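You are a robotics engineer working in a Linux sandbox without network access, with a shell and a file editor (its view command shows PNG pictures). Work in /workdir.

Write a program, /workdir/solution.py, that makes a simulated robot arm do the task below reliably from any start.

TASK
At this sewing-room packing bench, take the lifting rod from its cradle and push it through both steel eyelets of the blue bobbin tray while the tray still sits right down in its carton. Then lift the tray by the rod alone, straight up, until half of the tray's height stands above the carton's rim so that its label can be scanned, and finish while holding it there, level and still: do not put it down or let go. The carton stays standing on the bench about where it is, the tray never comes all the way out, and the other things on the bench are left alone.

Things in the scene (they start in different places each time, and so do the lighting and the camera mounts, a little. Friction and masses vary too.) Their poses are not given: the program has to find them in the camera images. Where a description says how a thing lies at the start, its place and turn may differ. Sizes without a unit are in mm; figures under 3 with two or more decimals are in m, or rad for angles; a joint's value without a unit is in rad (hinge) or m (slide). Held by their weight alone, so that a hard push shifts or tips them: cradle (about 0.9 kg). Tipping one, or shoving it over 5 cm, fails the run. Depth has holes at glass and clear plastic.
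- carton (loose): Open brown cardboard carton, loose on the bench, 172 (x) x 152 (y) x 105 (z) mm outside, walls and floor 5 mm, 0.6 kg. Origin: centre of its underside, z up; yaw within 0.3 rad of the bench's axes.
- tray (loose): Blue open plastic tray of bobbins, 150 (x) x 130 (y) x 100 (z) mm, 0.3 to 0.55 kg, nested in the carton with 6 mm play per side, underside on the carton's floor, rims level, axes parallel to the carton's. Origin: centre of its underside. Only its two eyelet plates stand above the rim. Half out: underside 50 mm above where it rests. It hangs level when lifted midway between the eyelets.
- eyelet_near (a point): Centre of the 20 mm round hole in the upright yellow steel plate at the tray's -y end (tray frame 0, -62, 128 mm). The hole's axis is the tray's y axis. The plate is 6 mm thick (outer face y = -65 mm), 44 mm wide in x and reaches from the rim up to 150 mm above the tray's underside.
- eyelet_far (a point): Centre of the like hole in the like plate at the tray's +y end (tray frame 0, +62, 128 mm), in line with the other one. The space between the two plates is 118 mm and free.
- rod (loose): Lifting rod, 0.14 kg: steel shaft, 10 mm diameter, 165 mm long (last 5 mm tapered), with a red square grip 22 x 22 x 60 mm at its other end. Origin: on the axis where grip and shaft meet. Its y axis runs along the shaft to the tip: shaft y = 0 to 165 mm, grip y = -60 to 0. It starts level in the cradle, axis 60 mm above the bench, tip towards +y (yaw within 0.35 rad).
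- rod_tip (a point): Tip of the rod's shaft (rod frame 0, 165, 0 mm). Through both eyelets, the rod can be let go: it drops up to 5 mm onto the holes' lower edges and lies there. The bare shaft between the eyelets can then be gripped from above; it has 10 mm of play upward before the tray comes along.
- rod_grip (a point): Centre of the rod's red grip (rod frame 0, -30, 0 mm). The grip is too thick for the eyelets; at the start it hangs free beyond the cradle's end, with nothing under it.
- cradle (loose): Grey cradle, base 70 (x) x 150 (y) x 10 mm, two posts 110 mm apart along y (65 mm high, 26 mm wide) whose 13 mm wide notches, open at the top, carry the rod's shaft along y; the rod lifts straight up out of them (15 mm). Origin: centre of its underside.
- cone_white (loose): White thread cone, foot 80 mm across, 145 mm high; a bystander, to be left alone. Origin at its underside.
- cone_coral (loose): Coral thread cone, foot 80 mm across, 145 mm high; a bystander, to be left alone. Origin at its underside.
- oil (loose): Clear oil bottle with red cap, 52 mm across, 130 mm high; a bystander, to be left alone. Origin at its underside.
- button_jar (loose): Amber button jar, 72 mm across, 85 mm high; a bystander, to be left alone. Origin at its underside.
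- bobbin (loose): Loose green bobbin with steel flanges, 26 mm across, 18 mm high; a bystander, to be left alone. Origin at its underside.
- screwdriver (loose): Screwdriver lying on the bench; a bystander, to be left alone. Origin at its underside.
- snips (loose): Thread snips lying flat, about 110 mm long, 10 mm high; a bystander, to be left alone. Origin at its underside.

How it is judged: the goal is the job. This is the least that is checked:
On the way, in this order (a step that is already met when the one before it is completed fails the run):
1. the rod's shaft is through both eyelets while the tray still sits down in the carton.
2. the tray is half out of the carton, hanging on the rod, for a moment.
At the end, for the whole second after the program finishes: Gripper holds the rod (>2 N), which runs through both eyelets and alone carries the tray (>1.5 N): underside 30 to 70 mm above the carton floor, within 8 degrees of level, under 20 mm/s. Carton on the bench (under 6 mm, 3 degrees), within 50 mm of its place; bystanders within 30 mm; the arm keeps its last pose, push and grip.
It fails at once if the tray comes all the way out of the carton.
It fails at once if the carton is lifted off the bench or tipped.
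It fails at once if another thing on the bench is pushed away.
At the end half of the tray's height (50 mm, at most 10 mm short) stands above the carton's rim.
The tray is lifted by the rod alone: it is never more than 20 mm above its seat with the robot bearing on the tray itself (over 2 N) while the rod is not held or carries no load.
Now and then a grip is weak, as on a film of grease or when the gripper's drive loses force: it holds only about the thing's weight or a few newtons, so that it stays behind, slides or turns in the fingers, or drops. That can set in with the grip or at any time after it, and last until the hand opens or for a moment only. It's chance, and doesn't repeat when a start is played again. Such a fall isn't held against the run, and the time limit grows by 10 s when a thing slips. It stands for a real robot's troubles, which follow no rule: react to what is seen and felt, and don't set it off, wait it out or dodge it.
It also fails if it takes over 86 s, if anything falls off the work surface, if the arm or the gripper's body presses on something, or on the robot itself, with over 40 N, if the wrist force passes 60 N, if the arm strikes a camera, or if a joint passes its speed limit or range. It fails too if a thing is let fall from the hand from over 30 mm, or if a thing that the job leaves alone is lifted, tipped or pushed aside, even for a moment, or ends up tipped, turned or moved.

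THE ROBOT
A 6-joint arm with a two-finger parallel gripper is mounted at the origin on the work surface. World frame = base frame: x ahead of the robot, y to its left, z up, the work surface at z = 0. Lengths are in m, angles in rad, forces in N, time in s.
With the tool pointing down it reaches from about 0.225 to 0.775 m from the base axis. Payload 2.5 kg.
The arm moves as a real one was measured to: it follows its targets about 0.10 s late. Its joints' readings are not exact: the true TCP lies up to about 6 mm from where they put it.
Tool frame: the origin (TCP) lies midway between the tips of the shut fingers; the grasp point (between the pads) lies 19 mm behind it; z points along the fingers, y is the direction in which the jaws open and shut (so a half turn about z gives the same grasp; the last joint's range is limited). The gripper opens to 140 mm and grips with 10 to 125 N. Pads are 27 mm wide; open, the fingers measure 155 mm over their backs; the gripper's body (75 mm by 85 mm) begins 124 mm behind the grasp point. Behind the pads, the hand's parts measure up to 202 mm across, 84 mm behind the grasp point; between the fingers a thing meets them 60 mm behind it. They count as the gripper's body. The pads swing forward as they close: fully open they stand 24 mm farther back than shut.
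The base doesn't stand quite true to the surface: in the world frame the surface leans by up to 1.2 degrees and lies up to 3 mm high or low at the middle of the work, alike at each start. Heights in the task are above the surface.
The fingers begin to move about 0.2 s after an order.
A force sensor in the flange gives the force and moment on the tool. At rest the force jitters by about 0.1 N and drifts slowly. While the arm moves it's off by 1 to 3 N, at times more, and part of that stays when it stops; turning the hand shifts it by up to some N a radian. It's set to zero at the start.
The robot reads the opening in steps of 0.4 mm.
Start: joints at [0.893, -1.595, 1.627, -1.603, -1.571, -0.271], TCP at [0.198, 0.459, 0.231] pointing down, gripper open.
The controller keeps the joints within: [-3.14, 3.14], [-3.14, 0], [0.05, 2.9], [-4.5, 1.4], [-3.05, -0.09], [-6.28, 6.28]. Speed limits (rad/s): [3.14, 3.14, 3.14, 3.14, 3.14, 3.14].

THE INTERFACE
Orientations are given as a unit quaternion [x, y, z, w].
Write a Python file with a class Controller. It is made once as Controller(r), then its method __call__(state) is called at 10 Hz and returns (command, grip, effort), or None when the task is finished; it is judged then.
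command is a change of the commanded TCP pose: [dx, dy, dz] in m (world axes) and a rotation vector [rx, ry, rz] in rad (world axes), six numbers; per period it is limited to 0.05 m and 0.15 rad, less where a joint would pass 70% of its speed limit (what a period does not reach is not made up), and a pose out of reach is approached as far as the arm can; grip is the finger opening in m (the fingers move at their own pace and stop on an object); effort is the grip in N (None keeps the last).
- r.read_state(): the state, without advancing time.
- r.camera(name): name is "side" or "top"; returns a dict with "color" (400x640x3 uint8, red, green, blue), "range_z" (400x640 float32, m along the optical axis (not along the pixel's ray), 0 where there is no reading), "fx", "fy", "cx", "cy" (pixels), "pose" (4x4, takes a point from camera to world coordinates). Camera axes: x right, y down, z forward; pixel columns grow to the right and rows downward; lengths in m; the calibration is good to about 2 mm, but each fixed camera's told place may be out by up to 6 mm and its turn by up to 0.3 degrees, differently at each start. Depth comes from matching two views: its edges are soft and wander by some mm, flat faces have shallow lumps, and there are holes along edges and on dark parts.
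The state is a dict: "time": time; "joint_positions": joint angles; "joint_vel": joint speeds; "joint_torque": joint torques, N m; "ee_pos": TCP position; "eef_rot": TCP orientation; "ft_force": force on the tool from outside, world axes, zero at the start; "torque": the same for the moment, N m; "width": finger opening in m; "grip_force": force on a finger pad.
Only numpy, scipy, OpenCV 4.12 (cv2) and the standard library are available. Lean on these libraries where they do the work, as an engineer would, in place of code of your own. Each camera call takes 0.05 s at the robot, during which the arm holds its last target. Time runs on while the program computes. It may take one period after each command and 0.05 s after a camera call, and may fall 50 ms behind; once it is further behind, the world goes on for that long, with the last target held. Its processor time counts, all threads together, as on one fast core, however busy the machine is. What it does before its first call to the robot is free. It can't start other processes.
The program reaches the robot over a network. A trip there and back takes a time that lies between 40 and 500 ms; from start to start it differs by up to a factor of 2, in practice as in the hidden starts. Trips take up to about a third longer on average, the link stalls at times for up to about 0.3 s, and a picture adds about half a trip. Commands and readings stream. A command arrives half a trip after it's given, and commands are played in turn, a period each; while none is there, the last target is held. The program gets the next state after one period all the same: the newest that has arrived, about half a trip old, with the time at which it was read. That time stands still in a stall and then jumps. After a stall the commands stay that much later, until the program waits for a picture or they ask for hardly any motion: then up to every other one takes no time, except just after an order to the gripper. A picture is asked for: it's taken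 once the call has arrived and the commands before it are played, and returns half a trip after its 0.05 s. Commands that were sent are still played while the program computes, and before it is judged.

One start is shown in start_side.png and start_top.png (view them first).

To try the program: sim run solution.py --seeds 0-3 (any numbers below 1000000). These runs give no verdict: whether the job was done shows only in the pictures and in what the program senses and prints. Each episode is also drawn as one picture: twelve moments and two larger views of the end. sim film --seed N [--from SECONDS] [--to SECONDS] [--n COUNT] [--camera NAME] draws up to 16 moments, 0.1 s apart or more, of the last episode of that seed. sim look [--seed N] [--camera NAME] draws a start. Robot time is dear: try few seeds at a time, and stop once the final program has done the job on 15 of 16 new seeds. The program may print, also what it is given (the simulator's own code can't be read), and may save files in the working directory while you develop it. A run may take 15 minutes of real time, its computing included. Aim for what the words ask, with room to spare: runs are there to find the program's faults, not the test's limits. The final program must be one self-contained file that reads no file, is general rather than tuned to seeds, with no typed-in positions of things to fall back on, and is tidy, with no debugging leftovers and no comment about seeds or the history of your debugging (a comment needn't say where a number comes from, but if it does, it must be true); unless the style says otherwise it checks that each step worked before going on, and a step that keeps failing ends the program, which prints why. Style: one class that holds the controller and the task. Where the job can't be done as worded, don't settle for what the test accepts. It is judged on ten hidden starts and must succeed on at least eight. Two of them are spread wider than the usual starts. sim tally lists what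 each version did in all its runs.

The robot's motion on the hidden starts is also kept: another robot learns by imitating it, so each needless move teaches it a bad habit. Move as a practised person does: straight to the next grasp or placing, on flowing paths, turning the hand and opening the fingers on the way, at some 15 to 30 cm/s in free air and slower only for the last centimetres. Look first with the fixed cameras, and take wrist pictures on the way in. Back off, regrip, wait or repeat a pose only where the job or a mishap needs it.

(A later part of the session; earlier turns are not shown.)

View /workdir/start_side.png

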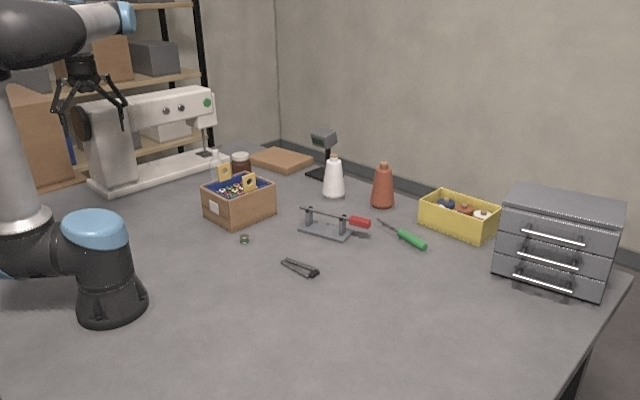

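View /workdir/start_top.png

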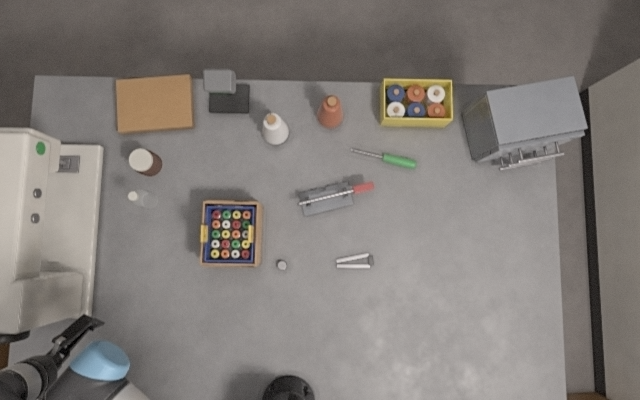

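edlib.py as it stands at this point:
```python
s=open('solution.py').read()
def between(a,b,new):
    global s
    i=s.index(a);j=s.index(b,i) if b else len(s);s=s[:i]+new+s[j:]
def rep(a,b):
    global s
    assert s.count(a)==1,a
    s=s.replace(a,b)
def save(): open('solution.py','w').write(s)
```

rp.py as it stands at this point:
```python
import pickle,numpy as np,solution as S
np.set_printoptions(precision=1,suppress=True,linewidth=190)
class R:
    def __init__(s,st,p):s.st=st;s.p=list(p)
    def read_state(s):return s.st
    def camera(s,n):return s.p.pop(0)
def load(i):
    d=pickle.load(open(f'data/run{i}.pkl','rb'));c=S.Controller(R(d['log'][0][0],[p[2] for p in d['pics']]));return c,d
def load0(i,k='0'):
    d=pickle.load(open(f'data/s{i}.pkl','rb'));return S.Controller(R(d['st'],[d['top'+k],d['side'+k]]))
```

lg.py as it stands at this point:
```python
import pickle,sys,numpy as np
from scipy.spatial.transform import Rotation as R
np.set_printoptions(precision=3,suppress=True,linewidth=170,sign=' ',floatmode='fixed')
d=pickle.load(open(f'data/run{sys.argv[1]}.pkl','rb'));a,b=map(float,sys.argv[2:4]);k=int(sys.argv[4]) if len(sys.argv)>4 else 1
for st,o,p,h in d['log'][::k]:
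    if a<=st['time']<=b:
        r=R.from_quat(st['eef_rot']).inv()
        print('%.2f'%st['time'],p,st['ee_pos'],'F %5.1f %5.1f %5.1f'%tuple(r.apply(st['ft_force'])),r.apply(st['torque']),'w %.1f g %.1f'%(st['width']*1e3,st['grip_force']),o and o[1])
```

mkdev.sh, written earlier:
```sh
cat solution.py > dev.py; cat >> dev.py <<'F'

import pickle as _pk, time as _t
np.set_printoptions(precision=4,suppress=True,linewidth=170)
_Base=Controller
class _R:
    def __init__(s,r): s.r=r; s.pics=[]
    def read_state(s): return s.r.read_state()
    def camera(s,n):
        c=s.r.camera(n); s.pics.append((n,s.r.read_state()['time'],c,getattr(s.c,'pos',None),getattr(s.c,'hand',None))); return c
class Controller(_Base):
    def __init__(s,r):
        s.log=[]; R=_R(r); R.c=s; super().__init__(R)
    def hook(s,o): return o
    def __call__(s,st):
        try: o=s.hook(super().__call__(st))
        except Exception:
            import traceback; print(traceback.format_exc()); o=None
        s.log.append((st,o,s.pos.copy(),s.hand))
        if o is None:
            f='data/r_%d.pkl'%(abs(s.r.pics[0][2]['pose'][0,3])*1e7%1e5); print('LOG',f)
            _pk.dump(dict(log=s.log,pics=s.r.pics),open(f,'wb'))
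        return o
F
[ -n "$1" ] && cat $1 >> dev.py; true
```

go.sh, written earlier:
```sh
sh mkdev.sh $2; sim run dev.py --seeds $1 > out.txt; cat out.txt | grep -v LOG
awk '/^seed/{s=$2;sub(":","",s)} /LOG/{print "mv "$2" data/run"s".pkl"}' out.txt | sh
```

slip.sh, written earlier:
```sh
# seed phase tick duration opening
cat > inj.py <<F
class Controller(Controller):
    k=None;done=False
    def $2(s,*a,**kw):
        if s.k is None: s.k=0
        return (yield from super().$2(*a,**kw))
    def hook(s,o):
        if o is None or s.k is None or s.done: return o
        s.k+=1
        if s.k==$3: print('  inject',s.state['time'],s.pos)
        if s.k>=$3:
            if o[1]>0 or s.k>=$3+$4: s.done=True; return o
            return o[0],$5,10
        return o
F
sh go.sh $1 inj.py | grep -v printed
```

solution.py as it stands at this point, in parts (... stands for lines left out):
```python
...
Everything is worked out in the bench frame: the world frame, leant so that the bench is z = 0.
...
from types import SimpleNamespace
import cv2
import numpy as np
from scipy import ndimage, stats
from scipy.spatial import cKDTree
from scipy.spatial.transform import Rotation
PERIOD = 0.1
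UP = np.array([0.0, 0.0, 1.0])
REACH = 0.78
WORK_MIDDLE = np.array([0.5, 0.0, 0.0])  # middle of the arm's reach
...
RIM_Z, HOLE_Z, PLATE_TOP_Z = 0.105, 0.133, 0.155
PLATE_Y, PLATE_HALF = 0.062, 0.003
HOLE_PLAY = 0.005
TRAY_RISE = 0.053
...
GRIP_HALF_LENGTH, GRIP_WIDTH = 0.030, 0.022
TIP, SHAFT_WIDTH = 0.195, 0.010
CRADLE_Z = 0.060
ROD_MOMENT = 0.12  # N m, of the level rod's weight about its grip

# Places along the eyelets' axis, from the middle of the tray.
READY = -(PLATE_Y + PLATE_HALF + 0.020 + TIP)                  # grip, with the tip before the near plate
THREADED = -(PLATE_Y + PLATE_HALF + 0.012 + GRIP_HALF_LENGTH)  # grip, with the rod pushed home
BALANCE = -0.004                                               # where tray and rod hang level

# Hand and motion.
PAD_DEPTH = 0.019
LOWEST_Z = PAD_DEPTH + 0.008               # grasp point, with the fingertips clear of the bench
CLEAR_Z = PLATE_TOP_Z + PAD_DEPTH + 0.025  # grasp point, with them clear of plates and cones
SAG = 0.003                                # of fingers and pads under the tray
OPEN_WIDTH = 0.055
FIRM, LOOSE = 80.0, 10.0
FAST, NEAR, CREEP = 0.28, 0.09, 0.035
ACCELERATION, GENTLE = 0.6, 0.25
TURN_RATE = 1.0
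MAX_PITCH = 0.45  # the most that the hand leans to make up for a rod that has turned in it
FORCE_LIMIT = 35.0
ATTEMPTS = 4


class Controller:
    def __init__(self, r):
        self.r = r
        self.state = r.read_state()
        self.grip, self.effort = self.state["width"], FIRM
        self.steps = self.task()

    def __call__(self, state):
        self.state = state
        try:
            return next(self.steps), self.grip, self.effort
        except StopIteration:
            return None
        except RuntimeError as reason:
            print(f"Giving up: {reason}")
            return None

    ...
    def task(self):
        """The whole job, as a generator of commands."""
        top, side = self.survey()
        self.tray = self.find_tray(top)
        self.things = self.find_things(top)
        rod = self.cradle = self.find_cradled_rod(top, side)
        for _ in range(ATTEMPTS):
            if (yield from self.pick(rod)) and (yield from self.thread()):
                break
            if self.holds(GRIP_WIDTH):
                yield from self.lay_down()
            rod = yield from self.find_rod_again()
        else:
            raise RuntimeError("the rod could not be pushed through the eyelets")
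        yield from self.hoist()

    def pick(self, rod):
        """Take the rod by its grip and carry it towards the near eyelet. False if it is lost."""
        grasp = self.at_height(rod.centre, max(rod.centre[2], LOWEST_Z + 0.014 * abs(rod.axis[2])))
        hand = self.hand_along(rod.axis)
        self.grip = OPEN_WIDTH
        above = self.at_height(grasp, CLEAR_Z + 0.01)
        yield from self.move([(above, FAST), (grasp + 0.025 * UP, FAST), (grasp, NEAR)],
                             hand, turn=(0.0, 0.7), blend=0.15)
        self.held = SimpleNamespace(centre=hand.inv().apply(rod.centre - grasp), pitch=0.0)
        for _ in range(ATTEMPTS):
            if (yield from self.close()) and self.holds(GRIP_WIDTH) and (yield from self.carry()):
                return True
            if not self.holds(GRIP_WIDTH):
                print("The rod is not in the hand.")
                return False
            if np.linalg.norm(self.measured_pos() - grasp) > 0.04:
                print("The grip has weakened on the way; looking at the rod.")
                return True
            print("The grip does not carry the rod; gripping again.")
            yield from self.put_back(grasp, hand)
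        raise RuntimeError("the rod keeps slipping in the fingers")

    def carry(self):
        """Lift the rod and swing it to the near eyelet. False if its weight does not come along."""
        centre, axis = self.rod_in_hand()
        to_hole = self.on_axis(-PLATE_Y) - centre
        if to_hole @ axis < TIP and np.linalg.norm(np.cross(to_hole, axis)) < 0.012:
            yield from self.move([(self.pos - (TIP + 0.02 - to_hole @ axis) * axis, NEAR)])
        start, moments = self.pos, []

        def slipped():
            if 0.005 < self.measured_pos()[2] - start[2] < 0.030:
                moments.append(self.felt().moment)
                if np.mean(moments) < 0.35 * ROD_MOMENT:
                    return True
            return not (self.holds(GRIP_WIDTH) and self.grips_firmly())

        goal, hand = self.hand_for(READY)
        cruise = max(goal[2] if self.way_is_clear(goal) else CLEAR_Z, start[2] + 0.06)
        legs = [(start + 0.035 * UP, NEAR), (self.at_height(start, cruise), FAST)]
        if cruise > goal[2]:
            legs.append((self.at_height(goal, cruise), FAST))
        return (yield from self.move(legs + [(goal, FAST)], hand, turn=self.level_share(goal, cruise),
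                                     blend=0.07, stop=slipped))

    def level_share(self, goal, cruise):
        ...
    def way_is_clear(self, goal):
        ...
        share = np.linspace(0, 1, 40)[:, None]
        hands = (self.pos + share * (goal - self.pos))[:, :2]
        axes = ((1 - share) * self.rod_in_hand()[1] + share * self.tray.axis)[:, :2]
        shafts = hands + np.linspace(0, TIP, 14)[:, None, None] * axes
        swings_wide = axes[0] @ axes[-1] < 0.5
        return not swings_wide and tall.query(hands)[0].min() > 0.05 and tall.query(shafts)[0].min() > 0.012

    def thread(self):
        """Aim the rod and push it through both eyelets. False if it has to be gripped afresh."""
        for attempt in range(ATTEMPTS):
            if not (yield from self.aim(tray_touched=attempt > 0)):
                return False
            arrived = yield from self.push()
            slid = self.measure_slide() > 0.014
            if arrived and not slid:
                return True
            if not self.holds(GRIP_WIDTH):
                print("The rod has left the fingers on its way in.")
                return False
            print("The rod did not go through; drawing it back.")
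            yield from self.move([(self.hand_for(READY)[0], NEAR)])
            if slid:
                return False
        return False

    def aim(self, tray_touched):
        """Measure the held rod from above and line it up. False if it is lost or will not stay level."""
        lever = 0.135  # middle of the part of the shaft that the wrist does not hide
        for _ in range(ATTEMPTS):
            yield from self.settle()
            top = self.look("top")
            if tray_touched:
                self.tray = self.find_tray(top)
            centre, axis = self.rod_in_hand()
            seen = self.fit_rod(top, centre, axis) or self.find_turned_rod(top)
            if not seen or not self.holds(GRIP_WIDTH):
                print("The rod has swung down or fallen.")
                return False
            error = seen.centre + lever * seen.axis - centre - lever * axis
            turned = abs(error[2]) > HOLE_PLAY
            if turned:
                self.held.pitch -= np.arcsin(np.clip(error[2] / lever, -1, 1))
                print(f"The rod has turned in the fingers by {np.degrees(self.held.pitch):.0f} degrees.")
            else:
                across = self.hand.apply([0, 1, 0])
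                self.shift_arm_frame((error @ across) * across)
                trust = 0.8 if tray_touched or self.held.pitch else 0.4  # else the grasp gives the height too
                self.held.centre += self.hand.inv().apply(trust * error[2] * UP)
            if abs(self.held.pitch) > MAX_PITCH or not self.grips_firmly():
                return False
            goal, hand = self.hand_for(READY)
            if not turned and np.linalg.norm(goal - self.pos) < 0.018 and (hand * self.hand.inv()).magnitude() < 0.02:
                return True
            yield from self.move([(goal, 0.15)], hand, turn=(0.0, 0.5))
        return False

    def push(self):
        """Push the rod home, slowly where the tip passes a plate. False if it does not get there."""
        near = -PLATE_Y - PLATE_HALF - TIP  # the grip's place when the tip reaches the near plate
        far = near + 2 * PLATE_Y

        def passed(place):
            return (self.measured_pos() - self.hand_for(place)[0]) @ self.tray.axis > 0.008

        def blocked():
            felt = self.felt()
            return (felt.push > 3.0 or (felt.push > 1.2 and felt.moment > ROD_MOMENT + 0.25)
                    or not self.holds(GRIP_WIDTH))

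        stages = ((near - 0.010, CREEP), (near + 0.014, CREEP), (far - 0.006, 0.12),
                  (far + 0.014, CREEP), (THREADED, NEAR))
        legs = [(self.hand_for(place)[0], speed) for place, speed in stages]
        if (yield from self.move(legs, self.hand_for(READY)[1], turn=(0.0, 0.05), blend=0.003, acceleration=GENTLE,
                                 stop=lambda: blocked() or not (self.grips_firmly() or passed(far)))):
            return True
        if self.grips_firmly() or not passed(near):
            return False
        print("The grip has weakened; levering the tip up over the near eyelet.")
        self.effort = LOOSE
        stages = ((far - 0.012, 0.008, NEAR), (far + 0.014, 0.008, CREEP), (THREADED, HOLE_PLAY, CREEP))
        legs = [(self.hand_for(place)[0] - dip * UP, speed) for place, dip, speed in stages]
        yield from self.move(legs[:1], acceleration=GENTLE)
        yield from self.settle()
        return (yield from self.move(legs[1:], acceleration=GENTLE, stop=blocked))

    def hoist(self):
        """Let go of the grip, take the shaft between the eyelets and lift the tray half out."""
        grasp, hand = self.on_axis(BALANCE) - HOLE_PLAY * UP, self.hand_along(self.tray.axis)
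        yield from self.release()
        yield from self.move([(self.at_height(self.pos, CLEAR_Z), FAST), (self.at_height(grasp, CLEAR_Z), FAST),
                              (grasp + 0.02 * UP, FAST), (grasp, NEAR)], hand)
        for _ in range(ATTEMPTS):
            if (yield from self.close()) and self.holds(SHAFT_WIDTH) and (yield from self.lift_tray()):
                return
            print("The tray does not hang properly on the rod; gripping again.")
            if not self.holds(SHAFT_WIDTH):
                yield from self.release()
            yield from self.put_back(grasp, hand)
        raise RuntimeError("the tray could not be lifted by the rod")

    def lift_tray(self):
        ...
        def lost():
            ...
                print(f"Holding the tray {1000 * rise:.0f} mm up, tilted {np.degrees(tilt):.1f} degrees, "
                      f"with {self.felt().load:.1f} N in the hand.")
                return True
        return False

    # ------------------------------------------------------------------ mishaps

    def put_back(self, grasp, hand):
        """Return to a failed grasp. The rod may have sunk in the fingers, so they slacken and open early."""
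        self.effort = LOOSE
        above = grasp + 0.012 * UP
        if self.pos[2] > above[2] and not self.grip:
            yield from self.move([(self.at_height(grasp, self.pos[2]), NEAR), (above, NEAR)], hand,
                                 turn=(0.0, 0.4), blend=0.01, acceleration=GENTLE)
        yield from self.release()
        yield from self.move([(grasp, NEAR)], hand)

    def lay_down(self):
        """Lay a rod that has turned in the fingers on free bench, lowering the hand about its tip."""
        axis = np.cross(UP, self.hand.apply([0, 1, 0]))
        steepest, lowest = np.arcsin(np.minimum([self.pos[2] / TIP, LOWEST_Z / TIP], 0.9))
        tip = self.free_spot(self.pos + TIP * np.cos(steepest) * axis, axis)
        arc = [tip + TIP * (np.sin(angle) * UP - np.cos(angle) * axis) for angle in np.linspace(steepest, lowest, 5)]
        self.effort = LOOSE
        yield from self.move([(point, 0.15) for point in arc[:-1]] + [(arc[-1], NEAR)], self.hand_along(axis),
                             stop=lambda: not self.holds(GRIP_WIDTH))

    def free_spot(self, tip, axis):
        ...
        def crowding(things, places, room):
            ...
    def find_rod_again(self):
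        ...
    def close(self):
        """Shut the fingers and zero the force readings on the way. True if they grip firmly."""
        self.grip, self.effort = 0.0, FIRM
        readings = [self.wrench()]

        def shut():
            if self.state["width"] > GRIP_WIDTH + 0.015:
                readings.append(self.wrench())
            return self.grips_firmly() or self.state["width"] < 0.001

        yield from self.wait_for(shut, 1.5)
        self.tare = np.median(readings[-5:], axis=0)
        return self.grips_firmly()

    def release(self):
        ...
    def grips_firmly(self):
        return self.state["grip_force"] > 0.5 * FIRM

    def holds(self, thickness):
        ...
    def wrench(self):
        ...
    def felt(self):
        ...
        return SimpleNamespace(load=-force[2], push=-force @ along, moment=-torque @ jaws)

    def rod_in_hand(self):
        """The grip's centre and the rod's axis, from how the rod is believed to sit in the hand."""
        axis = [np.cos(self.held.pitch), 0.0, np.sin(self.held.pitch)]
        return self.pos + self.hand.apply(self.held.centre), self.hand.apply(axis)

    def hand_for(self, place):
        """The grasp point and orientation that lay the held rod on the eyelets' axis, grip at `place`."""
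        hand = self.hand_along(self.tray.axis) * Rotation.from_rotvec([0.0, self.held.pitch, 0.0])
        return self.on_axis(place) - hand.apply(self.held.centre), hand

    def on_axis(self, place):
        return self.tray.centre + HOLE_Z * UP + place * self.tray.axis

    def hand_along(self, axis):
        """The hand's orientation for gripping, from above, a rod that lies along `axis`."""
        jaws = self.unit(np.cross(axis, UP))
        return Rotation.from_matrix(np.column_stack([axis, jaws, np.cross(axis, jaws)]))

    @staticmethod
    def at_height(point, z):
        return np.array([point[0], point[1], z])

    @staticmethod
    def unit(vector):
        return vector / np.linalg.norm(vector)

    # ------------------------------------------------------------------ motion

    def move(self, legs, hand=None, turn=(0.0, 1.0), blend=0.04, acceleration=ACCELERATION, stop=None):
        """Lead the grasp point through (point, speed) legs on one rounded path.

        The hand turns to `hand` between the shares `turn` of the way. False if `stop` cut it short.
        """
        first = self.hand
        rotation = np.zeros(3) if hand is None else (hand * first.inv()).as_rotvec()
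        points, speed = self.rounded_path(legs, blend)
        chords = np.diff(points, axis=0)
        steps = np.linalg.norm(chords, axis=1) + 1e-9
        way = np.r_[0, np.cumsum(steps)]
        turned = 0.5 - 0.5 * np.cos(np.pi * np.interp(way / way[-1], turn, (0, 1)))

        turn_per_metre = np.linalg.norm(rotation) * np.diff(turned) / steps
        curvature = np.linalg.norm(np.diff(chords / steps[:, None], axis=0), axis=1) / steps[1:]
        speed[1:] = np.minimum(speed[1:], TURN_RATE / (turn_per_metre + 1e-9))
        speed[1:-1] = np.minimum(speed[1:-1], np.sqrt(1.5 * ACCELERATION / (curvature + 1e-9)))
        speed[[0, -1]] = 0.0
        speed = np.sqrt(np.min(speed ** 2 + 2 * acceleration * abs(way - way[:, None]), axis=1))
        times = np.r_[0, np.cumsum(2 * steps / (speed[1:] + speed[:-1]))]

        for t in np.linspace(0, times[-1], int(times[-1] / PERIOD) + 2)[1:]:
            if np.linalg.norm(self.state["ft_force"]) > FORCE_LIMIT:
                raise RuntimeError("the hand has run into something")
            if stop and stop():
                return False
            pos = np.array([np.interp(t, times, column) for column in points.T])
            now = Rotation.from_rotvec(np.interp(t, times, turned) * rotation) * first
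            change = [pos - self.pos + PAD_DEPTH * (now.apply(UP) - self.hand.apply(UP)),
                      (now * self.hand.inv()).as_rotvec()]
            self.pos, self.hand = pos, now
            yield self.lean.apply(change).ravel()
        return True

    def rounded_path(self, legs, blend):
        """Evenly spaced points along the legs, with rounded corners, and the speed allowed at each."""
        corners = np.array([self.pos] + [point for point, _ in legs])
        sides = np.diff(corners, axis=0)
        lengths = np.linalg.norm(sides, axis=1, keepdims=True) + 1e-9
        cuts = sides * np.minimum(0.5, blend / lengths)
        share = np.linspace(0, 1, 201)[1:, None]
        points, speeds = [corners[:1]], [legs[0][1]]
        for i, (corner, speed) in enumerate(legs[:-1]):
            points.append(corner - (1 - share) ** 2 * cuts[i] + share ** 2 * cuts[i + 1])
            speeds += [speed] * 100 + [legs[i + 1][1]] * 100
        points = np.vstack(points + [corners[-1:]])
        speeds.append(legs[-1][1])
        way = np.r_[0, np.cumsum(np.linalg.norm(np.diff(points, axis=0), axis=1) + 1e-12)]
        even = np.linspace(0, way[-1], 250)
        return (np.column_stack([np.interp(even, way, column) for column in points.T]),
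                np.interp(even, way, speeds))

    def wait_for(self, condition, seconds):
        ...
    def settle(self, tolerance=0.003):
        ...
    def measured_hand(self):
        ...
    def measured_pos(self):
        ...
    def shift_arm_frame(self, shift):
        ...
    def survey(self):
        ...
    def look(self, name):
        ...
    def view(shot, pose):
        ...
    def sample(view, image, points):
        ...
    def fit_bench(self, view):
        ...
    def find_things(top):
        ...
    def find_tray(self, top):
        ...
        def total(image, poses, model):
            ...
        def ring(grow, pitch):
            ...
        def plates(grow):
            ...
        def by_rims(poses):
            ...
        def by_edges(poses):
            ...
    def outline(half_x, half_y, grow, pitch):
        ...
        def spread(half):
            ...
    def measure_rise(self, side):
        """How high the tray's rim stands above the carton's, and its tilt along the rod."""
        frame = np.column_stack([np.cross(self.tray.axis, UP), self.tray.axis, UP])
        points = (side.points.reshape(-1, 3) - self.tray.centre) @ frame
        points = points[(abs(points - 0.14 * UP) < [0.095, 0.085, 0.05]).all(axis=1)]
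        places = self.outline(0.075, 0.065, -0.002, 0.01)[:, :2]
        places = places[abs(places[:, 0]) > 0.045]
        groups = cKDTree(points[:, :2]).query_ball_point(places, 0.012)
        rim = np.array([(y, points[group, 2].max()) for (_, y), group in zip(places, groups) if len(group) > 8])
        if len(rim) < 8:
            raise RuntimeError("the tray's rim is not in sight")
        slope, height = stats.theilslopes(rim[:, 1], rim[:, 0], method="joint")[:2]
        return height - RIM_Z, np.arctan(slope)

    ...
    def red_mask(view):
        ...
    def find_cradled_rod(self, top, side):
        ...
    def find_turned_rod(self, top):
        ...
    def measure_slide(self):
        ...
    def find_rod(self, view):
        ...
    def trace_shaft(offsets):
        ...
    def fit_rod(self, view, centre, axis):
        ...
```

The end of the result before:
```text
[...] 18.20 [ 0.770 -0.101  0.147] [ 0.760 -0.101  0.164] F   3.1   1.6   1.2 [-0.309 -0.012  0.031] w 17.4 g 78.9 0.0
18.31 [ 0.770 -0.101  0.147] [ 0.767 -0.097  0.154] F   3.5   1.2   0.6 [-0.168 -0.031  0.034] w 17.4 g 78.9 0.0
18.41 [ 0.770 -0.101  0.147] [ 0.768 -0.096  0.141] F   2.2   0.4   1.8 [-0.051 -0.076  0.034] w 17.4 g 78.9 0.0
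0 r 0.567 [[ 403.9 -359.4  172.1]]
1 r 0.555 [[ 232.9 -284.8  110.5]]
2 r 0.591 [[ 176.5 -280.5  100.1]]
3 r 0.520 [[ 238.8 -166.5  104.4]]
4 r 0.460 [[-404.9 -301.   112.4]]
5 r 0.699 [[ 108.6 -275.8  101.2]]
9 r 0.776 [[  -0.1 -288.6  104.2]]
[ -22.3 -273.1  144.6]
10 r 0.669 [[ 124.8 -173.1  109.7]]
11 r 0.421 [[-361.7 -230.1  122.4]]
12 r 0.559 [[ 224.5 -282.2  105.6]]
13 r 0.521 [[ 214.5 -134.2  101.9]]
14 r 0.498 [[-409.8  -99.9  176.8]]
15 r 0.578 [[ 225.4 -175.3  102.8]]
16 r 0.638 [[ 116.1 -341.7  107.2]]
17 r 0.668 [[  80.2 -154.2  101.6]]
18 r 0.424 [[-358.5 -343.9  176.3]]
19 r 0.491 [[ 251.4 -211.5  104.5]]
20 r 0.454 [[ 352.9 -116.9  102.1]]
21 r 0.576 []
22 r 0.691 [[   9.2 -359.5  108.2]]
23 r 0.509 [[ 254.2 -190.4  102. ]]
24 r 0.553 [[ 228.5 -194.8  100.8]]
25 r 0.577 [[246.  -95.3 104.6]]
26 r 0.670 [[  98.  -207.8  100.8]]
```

```bash
cd /workdir; python3 - <<'E'
from edlib import *
rep('''        self.things = self.find_things(top)
''','''        self.things = self.find_things(top)
        self.slant = self.choose_slant()
''')
between('''        cruise = max(goal[2]''','''    def thread(self)''','''        cruise = max(goal[2] + (0.0 if self.way_is_clear(goal, hand) else CLEAR_Z - HOLE_Z), start[2] + 0.06)
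        up, down = cruise - start[2], cruise - goal[2]
        way = up + np.linalg.norm((goal - start)[:2]) + down
        legs = [(start + 0.035 * UP, NEAR), (start + up * UP, FAST)]
        if down > 0:
            legs.append((goal + down * UP, FAST))
        turn = self.easing(0.85 * up / way, 1 - 0.7 * down / way)
        return (yield from self.move(legs + [(goal, FAST)], hand, turn, blend=0.07, stop=slipped))

''')
rep("yield from self.move([(self.hand_for(READY)[0], NEAR)])","yield from self.slide([(READY, NEAR)])")
between('''            if not turned and np.linalg.norm(goal''','''    def hoist''','''            ready = not turned and np.linalg.norm(goal - self.pos) < 0.018
            if not ready or (hand * self.hand.inv()).magnitude() > 0.002:
                yield from self.move([(goal, BRISK)], hand, self.easing(0.0, 0.5))
            if ready:
                return True
        return False

    def push(self):
        """Push the rod home, slowly where the tip passes a plate. False if it does not get there."""
        def passed(place):
            return (self.measured_pos() - self.hand_for(place + 0.008)[0]) @ self.tray.axis > 0

        def blocked():
            felt = self.felt()
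            return (felt.push > 3.0 or (felt.push > 1.2 and felt.moment > ROD_MOMENT + 0.25)
                    or not self.holds(GRIP_WIDTH))

        stages = [(AT_NEAR - 0.010, CREEP), (AT_NEAR + 0.014, CREEP), (AT_FAR - 0.006, BRISK),
                  (AT_FAR + 0.014, CREEP), (THREADED, NEAR)]
        if (yield from self.slide(stages, lambda: blocked() or not (self.grips_firmly() or passed(AT_FAR)))):
            return True
        if self.grips_firmly() or not passed(AT_NEAR) or not self.holds(GRIP_WIDTH):
            return False
        print("The grip has weakened; levering the tip up over the near eyelet.")
        self.grip = SLACK_WIDTH
        self.held.centre += self.hand.inv().apply(1.5 * HOLE_PLAY * UP)
        yield from self.slide([(AT_FAR - 0.012, NEAR)])
        yield from self.settle()
        return (yield from self.slide([(THREADED, CREEP)], blocked))

    def slide(self, stages, stop=None):
        """Lead the rod along its way through the near eyelet, by (place of the grip, speed) stages."""
        places = [-PLATE_Y - np.linalg.norm(self.rod_in_hand()[0] - self.on_axis(-PLATE_Y))]
        legs = []
        for end, speed in stages:
            for place in np.linspace(places[-1], end, int(abs(end - places[-1]) / 0.012) + 2)[1:]:
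                places.append(place)
                legs.append((self.hand_for(place)[0], speed))
        corners = [self.pos] + [point for point, _ in legs]
        way = np.r_[0, np.cumsum(np.linalg.norm(np.diff(corners, axis=0), axis=1) + 1e-9)]
        turned = abs(self.slant_left(np.array(places)) - self.slant_left(places[0])) + 1e-6 * way
        return (yield from self.move(legs, self.hand_for(places[-1])[1],
                                     lambda share: np.interp(share, way / way[-1], turned / turned[-1]),
                                     acceleration=GENTLE, stop=stop))

''')
rep("hand, turn=(0.0, 0.7), blend=0.15","hand, self.easing(0.0, 0.7), blend=0.15")
rep('''                yield from self.release()
            yield from self.put_back(grasp, hand)''','''                yield from self.release()
            yield from self.put_back(grasp, hand, (PAD_DEPTH + 0.002, 2 * HOLE_PLAY + 0.002))''')
rep("yield from self.put_back(grasp, hand)\n","yield from self.put_back(grasp, hand, (0.012,))\n")
between("    def put_back","    def lay_down",'''    def put_back(self, grasp, hand, heights):
        """Return to a failed grasp with open fingers.

        The rod may have sunk in them, so they open at the first of `heights` at which no tray hangs on it.
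        """
        for height in heights:
            if self.pos[2] > grasp[2] + height and self.grip < OPEN_WIDTH:
                legs = [(self.at_height(grasp, self.pos[2]), NEAR), (grasp + height * UP, NEAR)]
                yield from self.move(legs, hand, self.easing(0.0, 0.4), blend=0.01, acceleration=GENTLE)
                yield from self.settle()
            if self.felt().load < 3.0:
                break
        yield from self.release()
        yield from self.move([(grasp, NEAR)], hand)

''')
rep('''        self.effort = LOOSE
        yield from self.move([(point, 0.15)''','''        if self.grips_firmly():
            self.grip = SLACK_WIDTH
        yield from self.move([(point, BRISK)''')
rep('self.grip, self.effort = self.state["width"], FIRM','self.grip = self.state["width"]')
rep('self.grip, self.effort = 0.0, FIRM','self.grip = 0.0')
rep('self.grip, self.effort\n','self.grip, EFFORT\n')
rep("0.5 * FIRM","0.5 * EFFORT")
rep("FIRM, LOOSE = 80.0, 10.0","SLACK_WIDTH = GRIP_WIDTH - 0.001           # holds the grip, but lets it turn\nEFFORT = 80.0")
rep("FAST, NEAR, CREEP = 0.28, 0.09, 0.035","FAST, BRISK, NEAR, CREEP = 0.28, 0.14, 0.09, 0.035")
between("READY = ","\n# Hand and motion",'''AT_NEAR = -(PLATE_Y + PLATE_HALF + TIP)                        # grip, with the tip at the near plate
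AT_FAR = AT_NEAR + 2 * PLATE_Y                                 # grip, with the tip at the far plate
READY = AT_NEAR - 0.020                                        # grip, when the rod is aimed
THREADED = -(PLATE_Y + PLATE_HALF + 0.012 + GRIP_HALF_LENGTH)  # grip, with the rod pushed home
BALANCE = -0.004                                               # where tray and rod hang level
''')
rep("FORCE_LIMIT = 35.0","ROOM = 0.015      # kept between hand or rod and the things on the bench\nFORCE_LIMIT = 35.0")
between("    def hand_for(","    def hand_along",'''    # ------------------------------------------------------------------ planning

    def on_axis(self, place):
        return self.tray.centre + HOLE_Z * UP + place * self.tray.axis

    def slant_left(self, place):
        """The share of the entry slant that is left; it is gone before the tip reaches the far plate."""
        return 1 - self.easing(AT_NEAR + 0.030, AT_FAR - 0.008)(place)

    def rod_at(self, place, slant):
        """The grip's centre and the axis of a rod that points through the near eyelet."""
        axis = Rotation.from_rotvec(self.slant_left(place) * slant).apply(self.tray.axis)
        return self.on_axis(-PLATE_Y) + (place + PLATE_Y) * axis, axis

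    def hand_for(self, place):
        """The grasp point and orientation that put the held rod's grip at `place` on its way in."""
        centre, axis = self.rod_at(place, self.slant)
        hand = self.hand_along(axis) * Rotation.from_rotvec([0.0, self.held.pitch, 0.0])
        return centre - hand.apply(self.held.centre), hand

    def choose_slant(self):
        """The least turn off the eyelets' axis with which the rod can enter past the other things."""
        _, others = self.tall_things()
        across = np.cross(UP, self.tray.axis)
        slants = sorted((0.05 * (dip * across + swing * UP) for dip in range(8) for swing in range(-6, 7)),
                        key=np.linalg.norm)
        rooms = []
        for slant in slants:
            poses = [self.rod_at(place, slant) for place in np.linspace(READY, THREADED, 12)]
            rooms.append(min(self.clearance(others, centre, self.hand_along(axis)) for centre, axis in poses))
            if rooms[-1] > ROOM:
                return slant
        if max(rooms) <= 0:
            raise RuntimeError("another thing stands in the rod's way into the eyelets")
        return slants[np.argmax(rooms)]

    def way_is_clear(self, goal, hand):
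        """Whether hand and rod pass all tall things on the direct way, at the goal's height."""
        carton, others = self.tall_things()
        start = self.at_height(self.pos, goal[2])
        rotation = (hand * self.hand.inv()).as_rotvec()
        for share in np.linspace(0, 1, 25):
            turned = Rotation.from_rotvec(self.easing(0.0, 1.0)(share) * rotation) * self.hand
            pose = start + share * (goal - start) + turned.apply(self.held.centre), turned
            if self.clearance(carton, *pose) < 0.7 * ROOM or self.clearance(others, *pose) < 1.5 * ROOM:
                return False
        return np.linalg.norm(rotation) < 1.3

    def tall_things(self):
        """Points that the carried rod or the hand could meet: those of the carton, and all others."""
        tall = self.things[(self.things[:, 2] > 0.09) & (np.linalg.norm(self.things, axis=1) < REACH + 0.12)]
        offsets = (tall - self.tray.centre) @ self.tray_frame()
        own = (abs(offsets[:, :2]) < [0.100, 0.090]).all(axis=1)
        return tall[own], tall[~own]

    def tray_frame(self):
        return np.column_stack([np.cross(self.tray.axis, UP), self.tray.axis, UP])

    @staticmethod
    def clearance(points, centre, hand):
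        """The least distance of the points from the fingers and the rod that they hold."""
        local = (points - centre) @ hand.as_matrix()
        boxes = (([0.0, 0.0, PAD_DEPTH - 0.05], [0.016, 0.024, 0.05]),
                 ([0.0, 0.0, 0.0], [GRIP_HALF_LENGTH, GRIP_WIDTH / 2, GRIP_WIDTH / 2]),
                 ([TIP / 2, 0.0, 0.0], [TIP / 2, SHAFT_WIDTH / 2, SHAFT_WIDTH / 2]))
        return min(np.linalg.norm(np.maximum(abs(local - middle) - half, 0), axis=1).min(initial=1.0)
                   for middle, half in boxes)

''')
rep('''        frame = np.column_stack([np.cross(self.tray.axis, UP), self.tray.axis, UP])
        points = (side.points.reshape(-1, 3) - self.tray.centre) @ frame''','''        points = (side.points.reshape(-1, 3) - self.tray.centre) @ self.tray_frame()''')
rep("hand=None, turn=(0.0, 1.0),","hand=None, turn=None,")
rep("The hand turns to `hand` between the shares `turn` of the way. False if `stop` cut it short.","The hand turns to `hand`; `turn` maps the share of the way to the share of that turn.\n        False if `stop` cut the move short.")
rep("turned = 0.5 - 0.5 * np.cos(np.pi * np.interp(way / way[-1], turn, (0, 1)))","turned = (turn or self.easing(0.0, 1.0))(way / way[-1])")
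rep("    def rounded_path",'''    @staticmethod
    def easing(begin, end):
        """A function that rises smoothly from 0 at `begin` to 1 at `end`."""
        return lambda x: 0.5 - 0.5 * np.cos(np.pi * np.interp(x, (begin, end), (0, 1)))

    def rounded_path''')
save()
s=open('mkdev.sh').read()
s=s.replace("way_is_clear(s,g)","way_is_clear(s,*g)").replace("way_is_clear(g)","way_is_clear(*g)").replace("round(2),s.pos)","round(2),s.pos,s.slant)")
open('mkdev.sh','w').write(s)
E
cat > t6.py <<'E'
from rp import *
import time
from types import SimpleNamespace as N
for i in list(range(6))+list(range(9,27)):
    c=load0(i);top,side=c.survey();t0=time.time();c.tray=c.find_tray(top);c.things=c.find_things(top);c.slant=c.choose_slant();t1=time.time()
    r=c.find_cradled_rod(top,side);c.pos=r.centre;c.hand=c.hand_along(r.axis);c.held=N(centre=np.zeros(3),pitch=0);t2=time.time()
    g,h=c.hand_for(S.READY)
    print(i,c.slant*100,c.way_is_clear(g,h),'%.1f'%(1e3*c.clearance(c.tall_things()[0],g,h)),np.diff([t0,t1,t2,time.time()])*1e3)
E
python3 t6.py; sh go.sh 9; sh go.sh 22; sh slip.sh 16 carry 12 4 0.0218; sh slip.sh 19 push 14 3 0.0218; python3 lg.py 9 9 13.5 2
```

```text
0 [0. 0. 0.] True 22.8 [ 67.4 297.   15.9]
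1 [0. 0. 0.] True 21.5 [ 54.3 158.4  16.4]
2 [0. 0. 0.] True 19.9 [ 52.4 119.5  15.4]
3 [0. 0. 0.] True 21.4 [ 55.5 198.5  15.9]
4 [0. 0. 0.] True 24.2 [ 56.3 197.8  15.7]
5 [0. 0. 0.] True 22.0 [ 55.7 200.3  15.9]
9 [ 0.  0. 20.] False 19.1 [208.1 158.   11.9]
10 [0. 0. 0.] True 19.7 [ 54.  167.6  16.9]
11 [0. 0. 0.] True 18.4 [ 54.4 102.6  14.9]
12 [0. 0. 0.] True 20.7 [ 52.  103.6  16.8]
13 [0. 0. 0.] True 19.6 [52.9 63.5 14.9]
14 [0. 0. 0.] True 19.3 [ 53.6 151.7  16.3]
15 [0. 0. 0.] True 18.7 [58.1 68.9 15.9]
16 [0. 0. 0.] True 22.1 [ 55.3 107.   16.1]
17 [0. 0. 0.] True 21.0 [ 59.1 226.   15.8]
18 [0. 0. 0.] True 18.3 [55.7 93.3 16. ]
19 [0. 0. 0.] True 18.9 [ 57.6 135.1  14.9]
20 [0. 0. 0.] True 21.3 [ 56.1 148.8  15.1]
21 [0. 0. 0.] True 21.3 [ 59.6 110.   15.7]
22 [0. 0. 0.] True 20.2 [ 54.6 176.7  16.4]
23 [0. 0. 0.] True 21.6 [ 57.9 135.9  16.4]
24 [0. 0. 0.] True 19.8 [ 56.3 154.8  15. ]
25 [0. 0. 0.] True 21.8 [ 54.1 136.7  15.1]
26 [0. 0. 0.] True 18.2 [ 56.4 172.2  16. ]
seed 9: ran (19.42 s, 0.47 s of it while the program computed)
  peaks (forces smoothed over 0.04 s; joint_speed as a share of its limit): {'wrist_N': 6.18, 'joint_speed': 0.36}
  printed:
      clear False [0.661  0.1572] -0.39 [ 0.3824 -0.2572  0.06  ] [0.  0.  0.2]
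      t=9.1 fit [[6.3, 2.7], [9.3, -1.1], [12.1, -4.6]]
    Holding the tray 51 mm up, tilted 0.0 degrees, with 6.2 N in the hand.
seed 9 drawn, picture: /workdir/pics/film_47_9.png
1 run
seed 22: ran (48.34 s, 1.9 s of it while the program computed)
  peaks (forces smoothed over 0.04 s; joint_speed as a share of its limit): {'wrist_N': 30.83, 'joint_speed': 0.3}
  printed:
      clear True [0.5498 0.1854] -0.5 [ 0.4314 -0.2895  0.06  ] [0. 0. 0.]
    The rod has swung down or fallen.
      t=13.3 fit [[-0.0, 3.6], [-0.5, 2.0], [-1.0, 0.5]]
      clear True [0.5498 0.1854] -0.5 [ 0.6466 -0.1038  0.0272] [0. 0. 0.]
    The grip does not carry the rod; gripping again.
      clear True [0.5498 0.1854] -0.5 [ 0.6466 -0.1038  0.0272] [0. 0. 0.]
    The rod has swung down or fallen.
      t=25.8 fit [[-1.2, 2.3], [-1.6, -0.7], [-1.9, -3.4]]
      clear True [0.5449 0.19  ] -0.45 [ 0.6558 -0.0996  0.0272] [0. 0. 0.]
    The rod has swung down or fallen.
      t=35.9 fit [[-1.1, 1.9], [-1.3, -2.5], [-1.5, -6.6]]
      clear True [0.5449 0.1899] -0.45 [ 0.6546 -0.1207  0.0273] [0. 0. 0.]
    The rod has swung down or fallen.
      t=46.3 fit [[-0.4, 4.3], [-0.8, 3.0], [-1.2, 1.7]]
    Giving up: the rod could not be pushed through the eyelets
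seed 22 drawn, picture: /workdir/pics/film_48_22.png
1 run
seed 16: ran (27.54 s, 0.6 s of it while the program computed)
  peaks (forces smoothed over 0.04 s; joint_speed as a share of its limit): {'wrist_N': 8.16, 'joint_speed': 0.33}
      clear True [0.576  0.1813] -0.2 [ 0.5336 -0.336   0.06  ] [0. 0. 0.]
      inject 6.6917 [ 0.574  -0.2356  0.133 ]
    The grip has weakened on the way; looking at the rod.
      t=7.4 fit [[2.5, -5.1], [0.5, -1.1], [-1.3, 2.6]]
    The rod has turned in the fingers by 43 degrees.
      t=11.8 fit [[-0.4, 1.5], [-1.0, 0.5], [-1.5, -0.4]]
      clear True [0.5761 0.1812] -0.2 [ 0.6301 -0.2044  0.0273] [0. 0. 0.]
      t=16.8 fit [[1.5, -5.0], [2.8, -6.3], [4.1, -7.6]]
    The rod has turned in the fingers by 3 degrees.
      t=17.4 fit [[2.5, 0.4], [3.0, 0.3], [3.4, 0.1]]
    The rod did not go through; drawing it back.
      t=18.2 fit [[-1.7, -0.4], [0.4, -0.6], [2.3, -0.8]]
    Holding the tray 54 mm up, tilted -0.2 degrees, with 5.4 N in the hand.
seed 16 drawn, picture: /workdir/pics/film_49_16.png
1 run
seed 19: ran (19.47 s, 0.26 s of it while the program computed)
  peaks (forces smoothed over 0.04 s; joint_speed as a share of its limit): {'wrist_N': 5.66, 'joint_speed': 0.33}
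      clear True [0.5498 0.1788] 0.24 [ 0.4192 -0.3839  0.06  ] [0. 0. 0.]
      t=8.5 fit [[4.1, -3.3], [2.8, -2.3], [1.7, -1.4]]
      inject 10.1917 [ 0.4966 -0.0353  0.1339]
    The grip has weakened; levering the tip up over the near eyelet.
    Holding the tray 52 mm up, tilted -0.5 degrees, with 5.6 N in the hand.
seed 19 drawn, picture: /workdir/pics/film_50_19.png
1 run
9.14 [ 0.814 -0.075  0.133] [ 0.805 -0.076  0.111] F   3.3   0.9   1.4 [-0.027 -0.114  0.021] w 18.9 g 79.3 0.0
9.75 [ 0.808 -0.073  0.133] [ 0.806 -0.076  0.110] F   2.9   1.1   1.1 [-0.018 -0.099  0.030] w 18.9 g 79.3 0.0
9.96 [ 0.802 -0.070  0.133] [ 0.805 -0.075  0.110] F   2.6   1.5   1.4 [-0.056 -0.118  0.023] w 18.9 g 79.3 0.0
10.16 [ 0.797 -0.065  0.133] [ 0.800 -0.074  0.110] F   2.9   1.1   1.2 [-0.027 -0.085  0.023] w 18.9 g 79.3 0.0
10.35 [ 0.794 -0.059  0.133] [ 0.793 -0.072  0.110] F   2.4   1.0   2.0 [-0.011 -0.094  0.021] w 18.9 g 79.3 0.0
10.57 [ 0.790 -0.053  0.133] [ 0.788 -0.067  0.110] F   3.0   1.1   1.6 [-0.024 -0.077  0.016] w 18.9 g 79.3 0.0
10.76 [ 0.784 -0.045  0.133] [ 0.785 -0.061  0.110] F   2.4   0.8   1.3 [-0.024 -0.085  0.024] w 18.9 g 79.3 0.0
10.97 [ 0.772 -0.030  0.133] [ 0.780 -0.055  0.110] F   2.5   1.0   1.3 [-0.025 -0.095  0.011] w 18.9 g 79.3 0.0
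11.17 [ 0.750 -0.014  0.133] [ 0.775 -0.048  0.110] F   2.2   0.8   1.2 [-0.039 -0.158  0.023] w 18.9 g 79.3 0.0
11.35 [ 0.730  0.004  0.133] [ 0.766 -0.035  0.110] F   2.4   1.1   2.3 [-0.081 -0.124  0.015] w 18.9 g 79.3 0.0
11.55 [ 0.719  0.020  0.133] [ 0.747 -0.019  0.109] F   2.0   0.9   1.6 [-0.032 -0.090  0.005] w 18.9 g 79.4 0.0
11.76 [ 0.715  0.028  0.133] [ 0.725 -0.001  0.109] F   2.6   0.9   2.3 [ 0.038 -0.041  0.011] w 18.9 g 79.5 0.0
11.97 [ 0.713  0.035  0.133] [ 0.711  0.016  0.109] F   2.3   0.4   1.2 [-0.011  0.006 -0.003] w 18.9 g 79.5 0.0
12.17 [ 0.710  0.041  0.133] [ 0.706  0.026  0.109] F   2.3   0.5   2.2 [-0.021 -0.050  0.008] w 18.9 g 79.5 0.0
12.35 [ 0.707  0.049  0.133] [ 0.703  0.032  0.109] F   2.0   0.8   1.4 [-0.027 -0.064  0.017] w 18.9 g 79.5 0.0
12.55 [ 0.703  0.057  0.133] [ 0.701  0.038  0.109] F   1.5   0.6   1.6 [-0.034 -0.077  0.004] w 18.9 g 79.5 0.0
12.75 [ 0.703  0.059  0.133] [ 0.698  0.045  0.109] F   1.6   0.5   2.2 [-0.034 -0.095  0.010] w 18.9 g 79.5 0.055
13.38 [ 0.703  0.059  0.133] [ 0.693  0.058  0.109] F   1.8   0.5   1.9 [-0.019 -0.063  0.014] w 18.9 g 79.5 0.055
```

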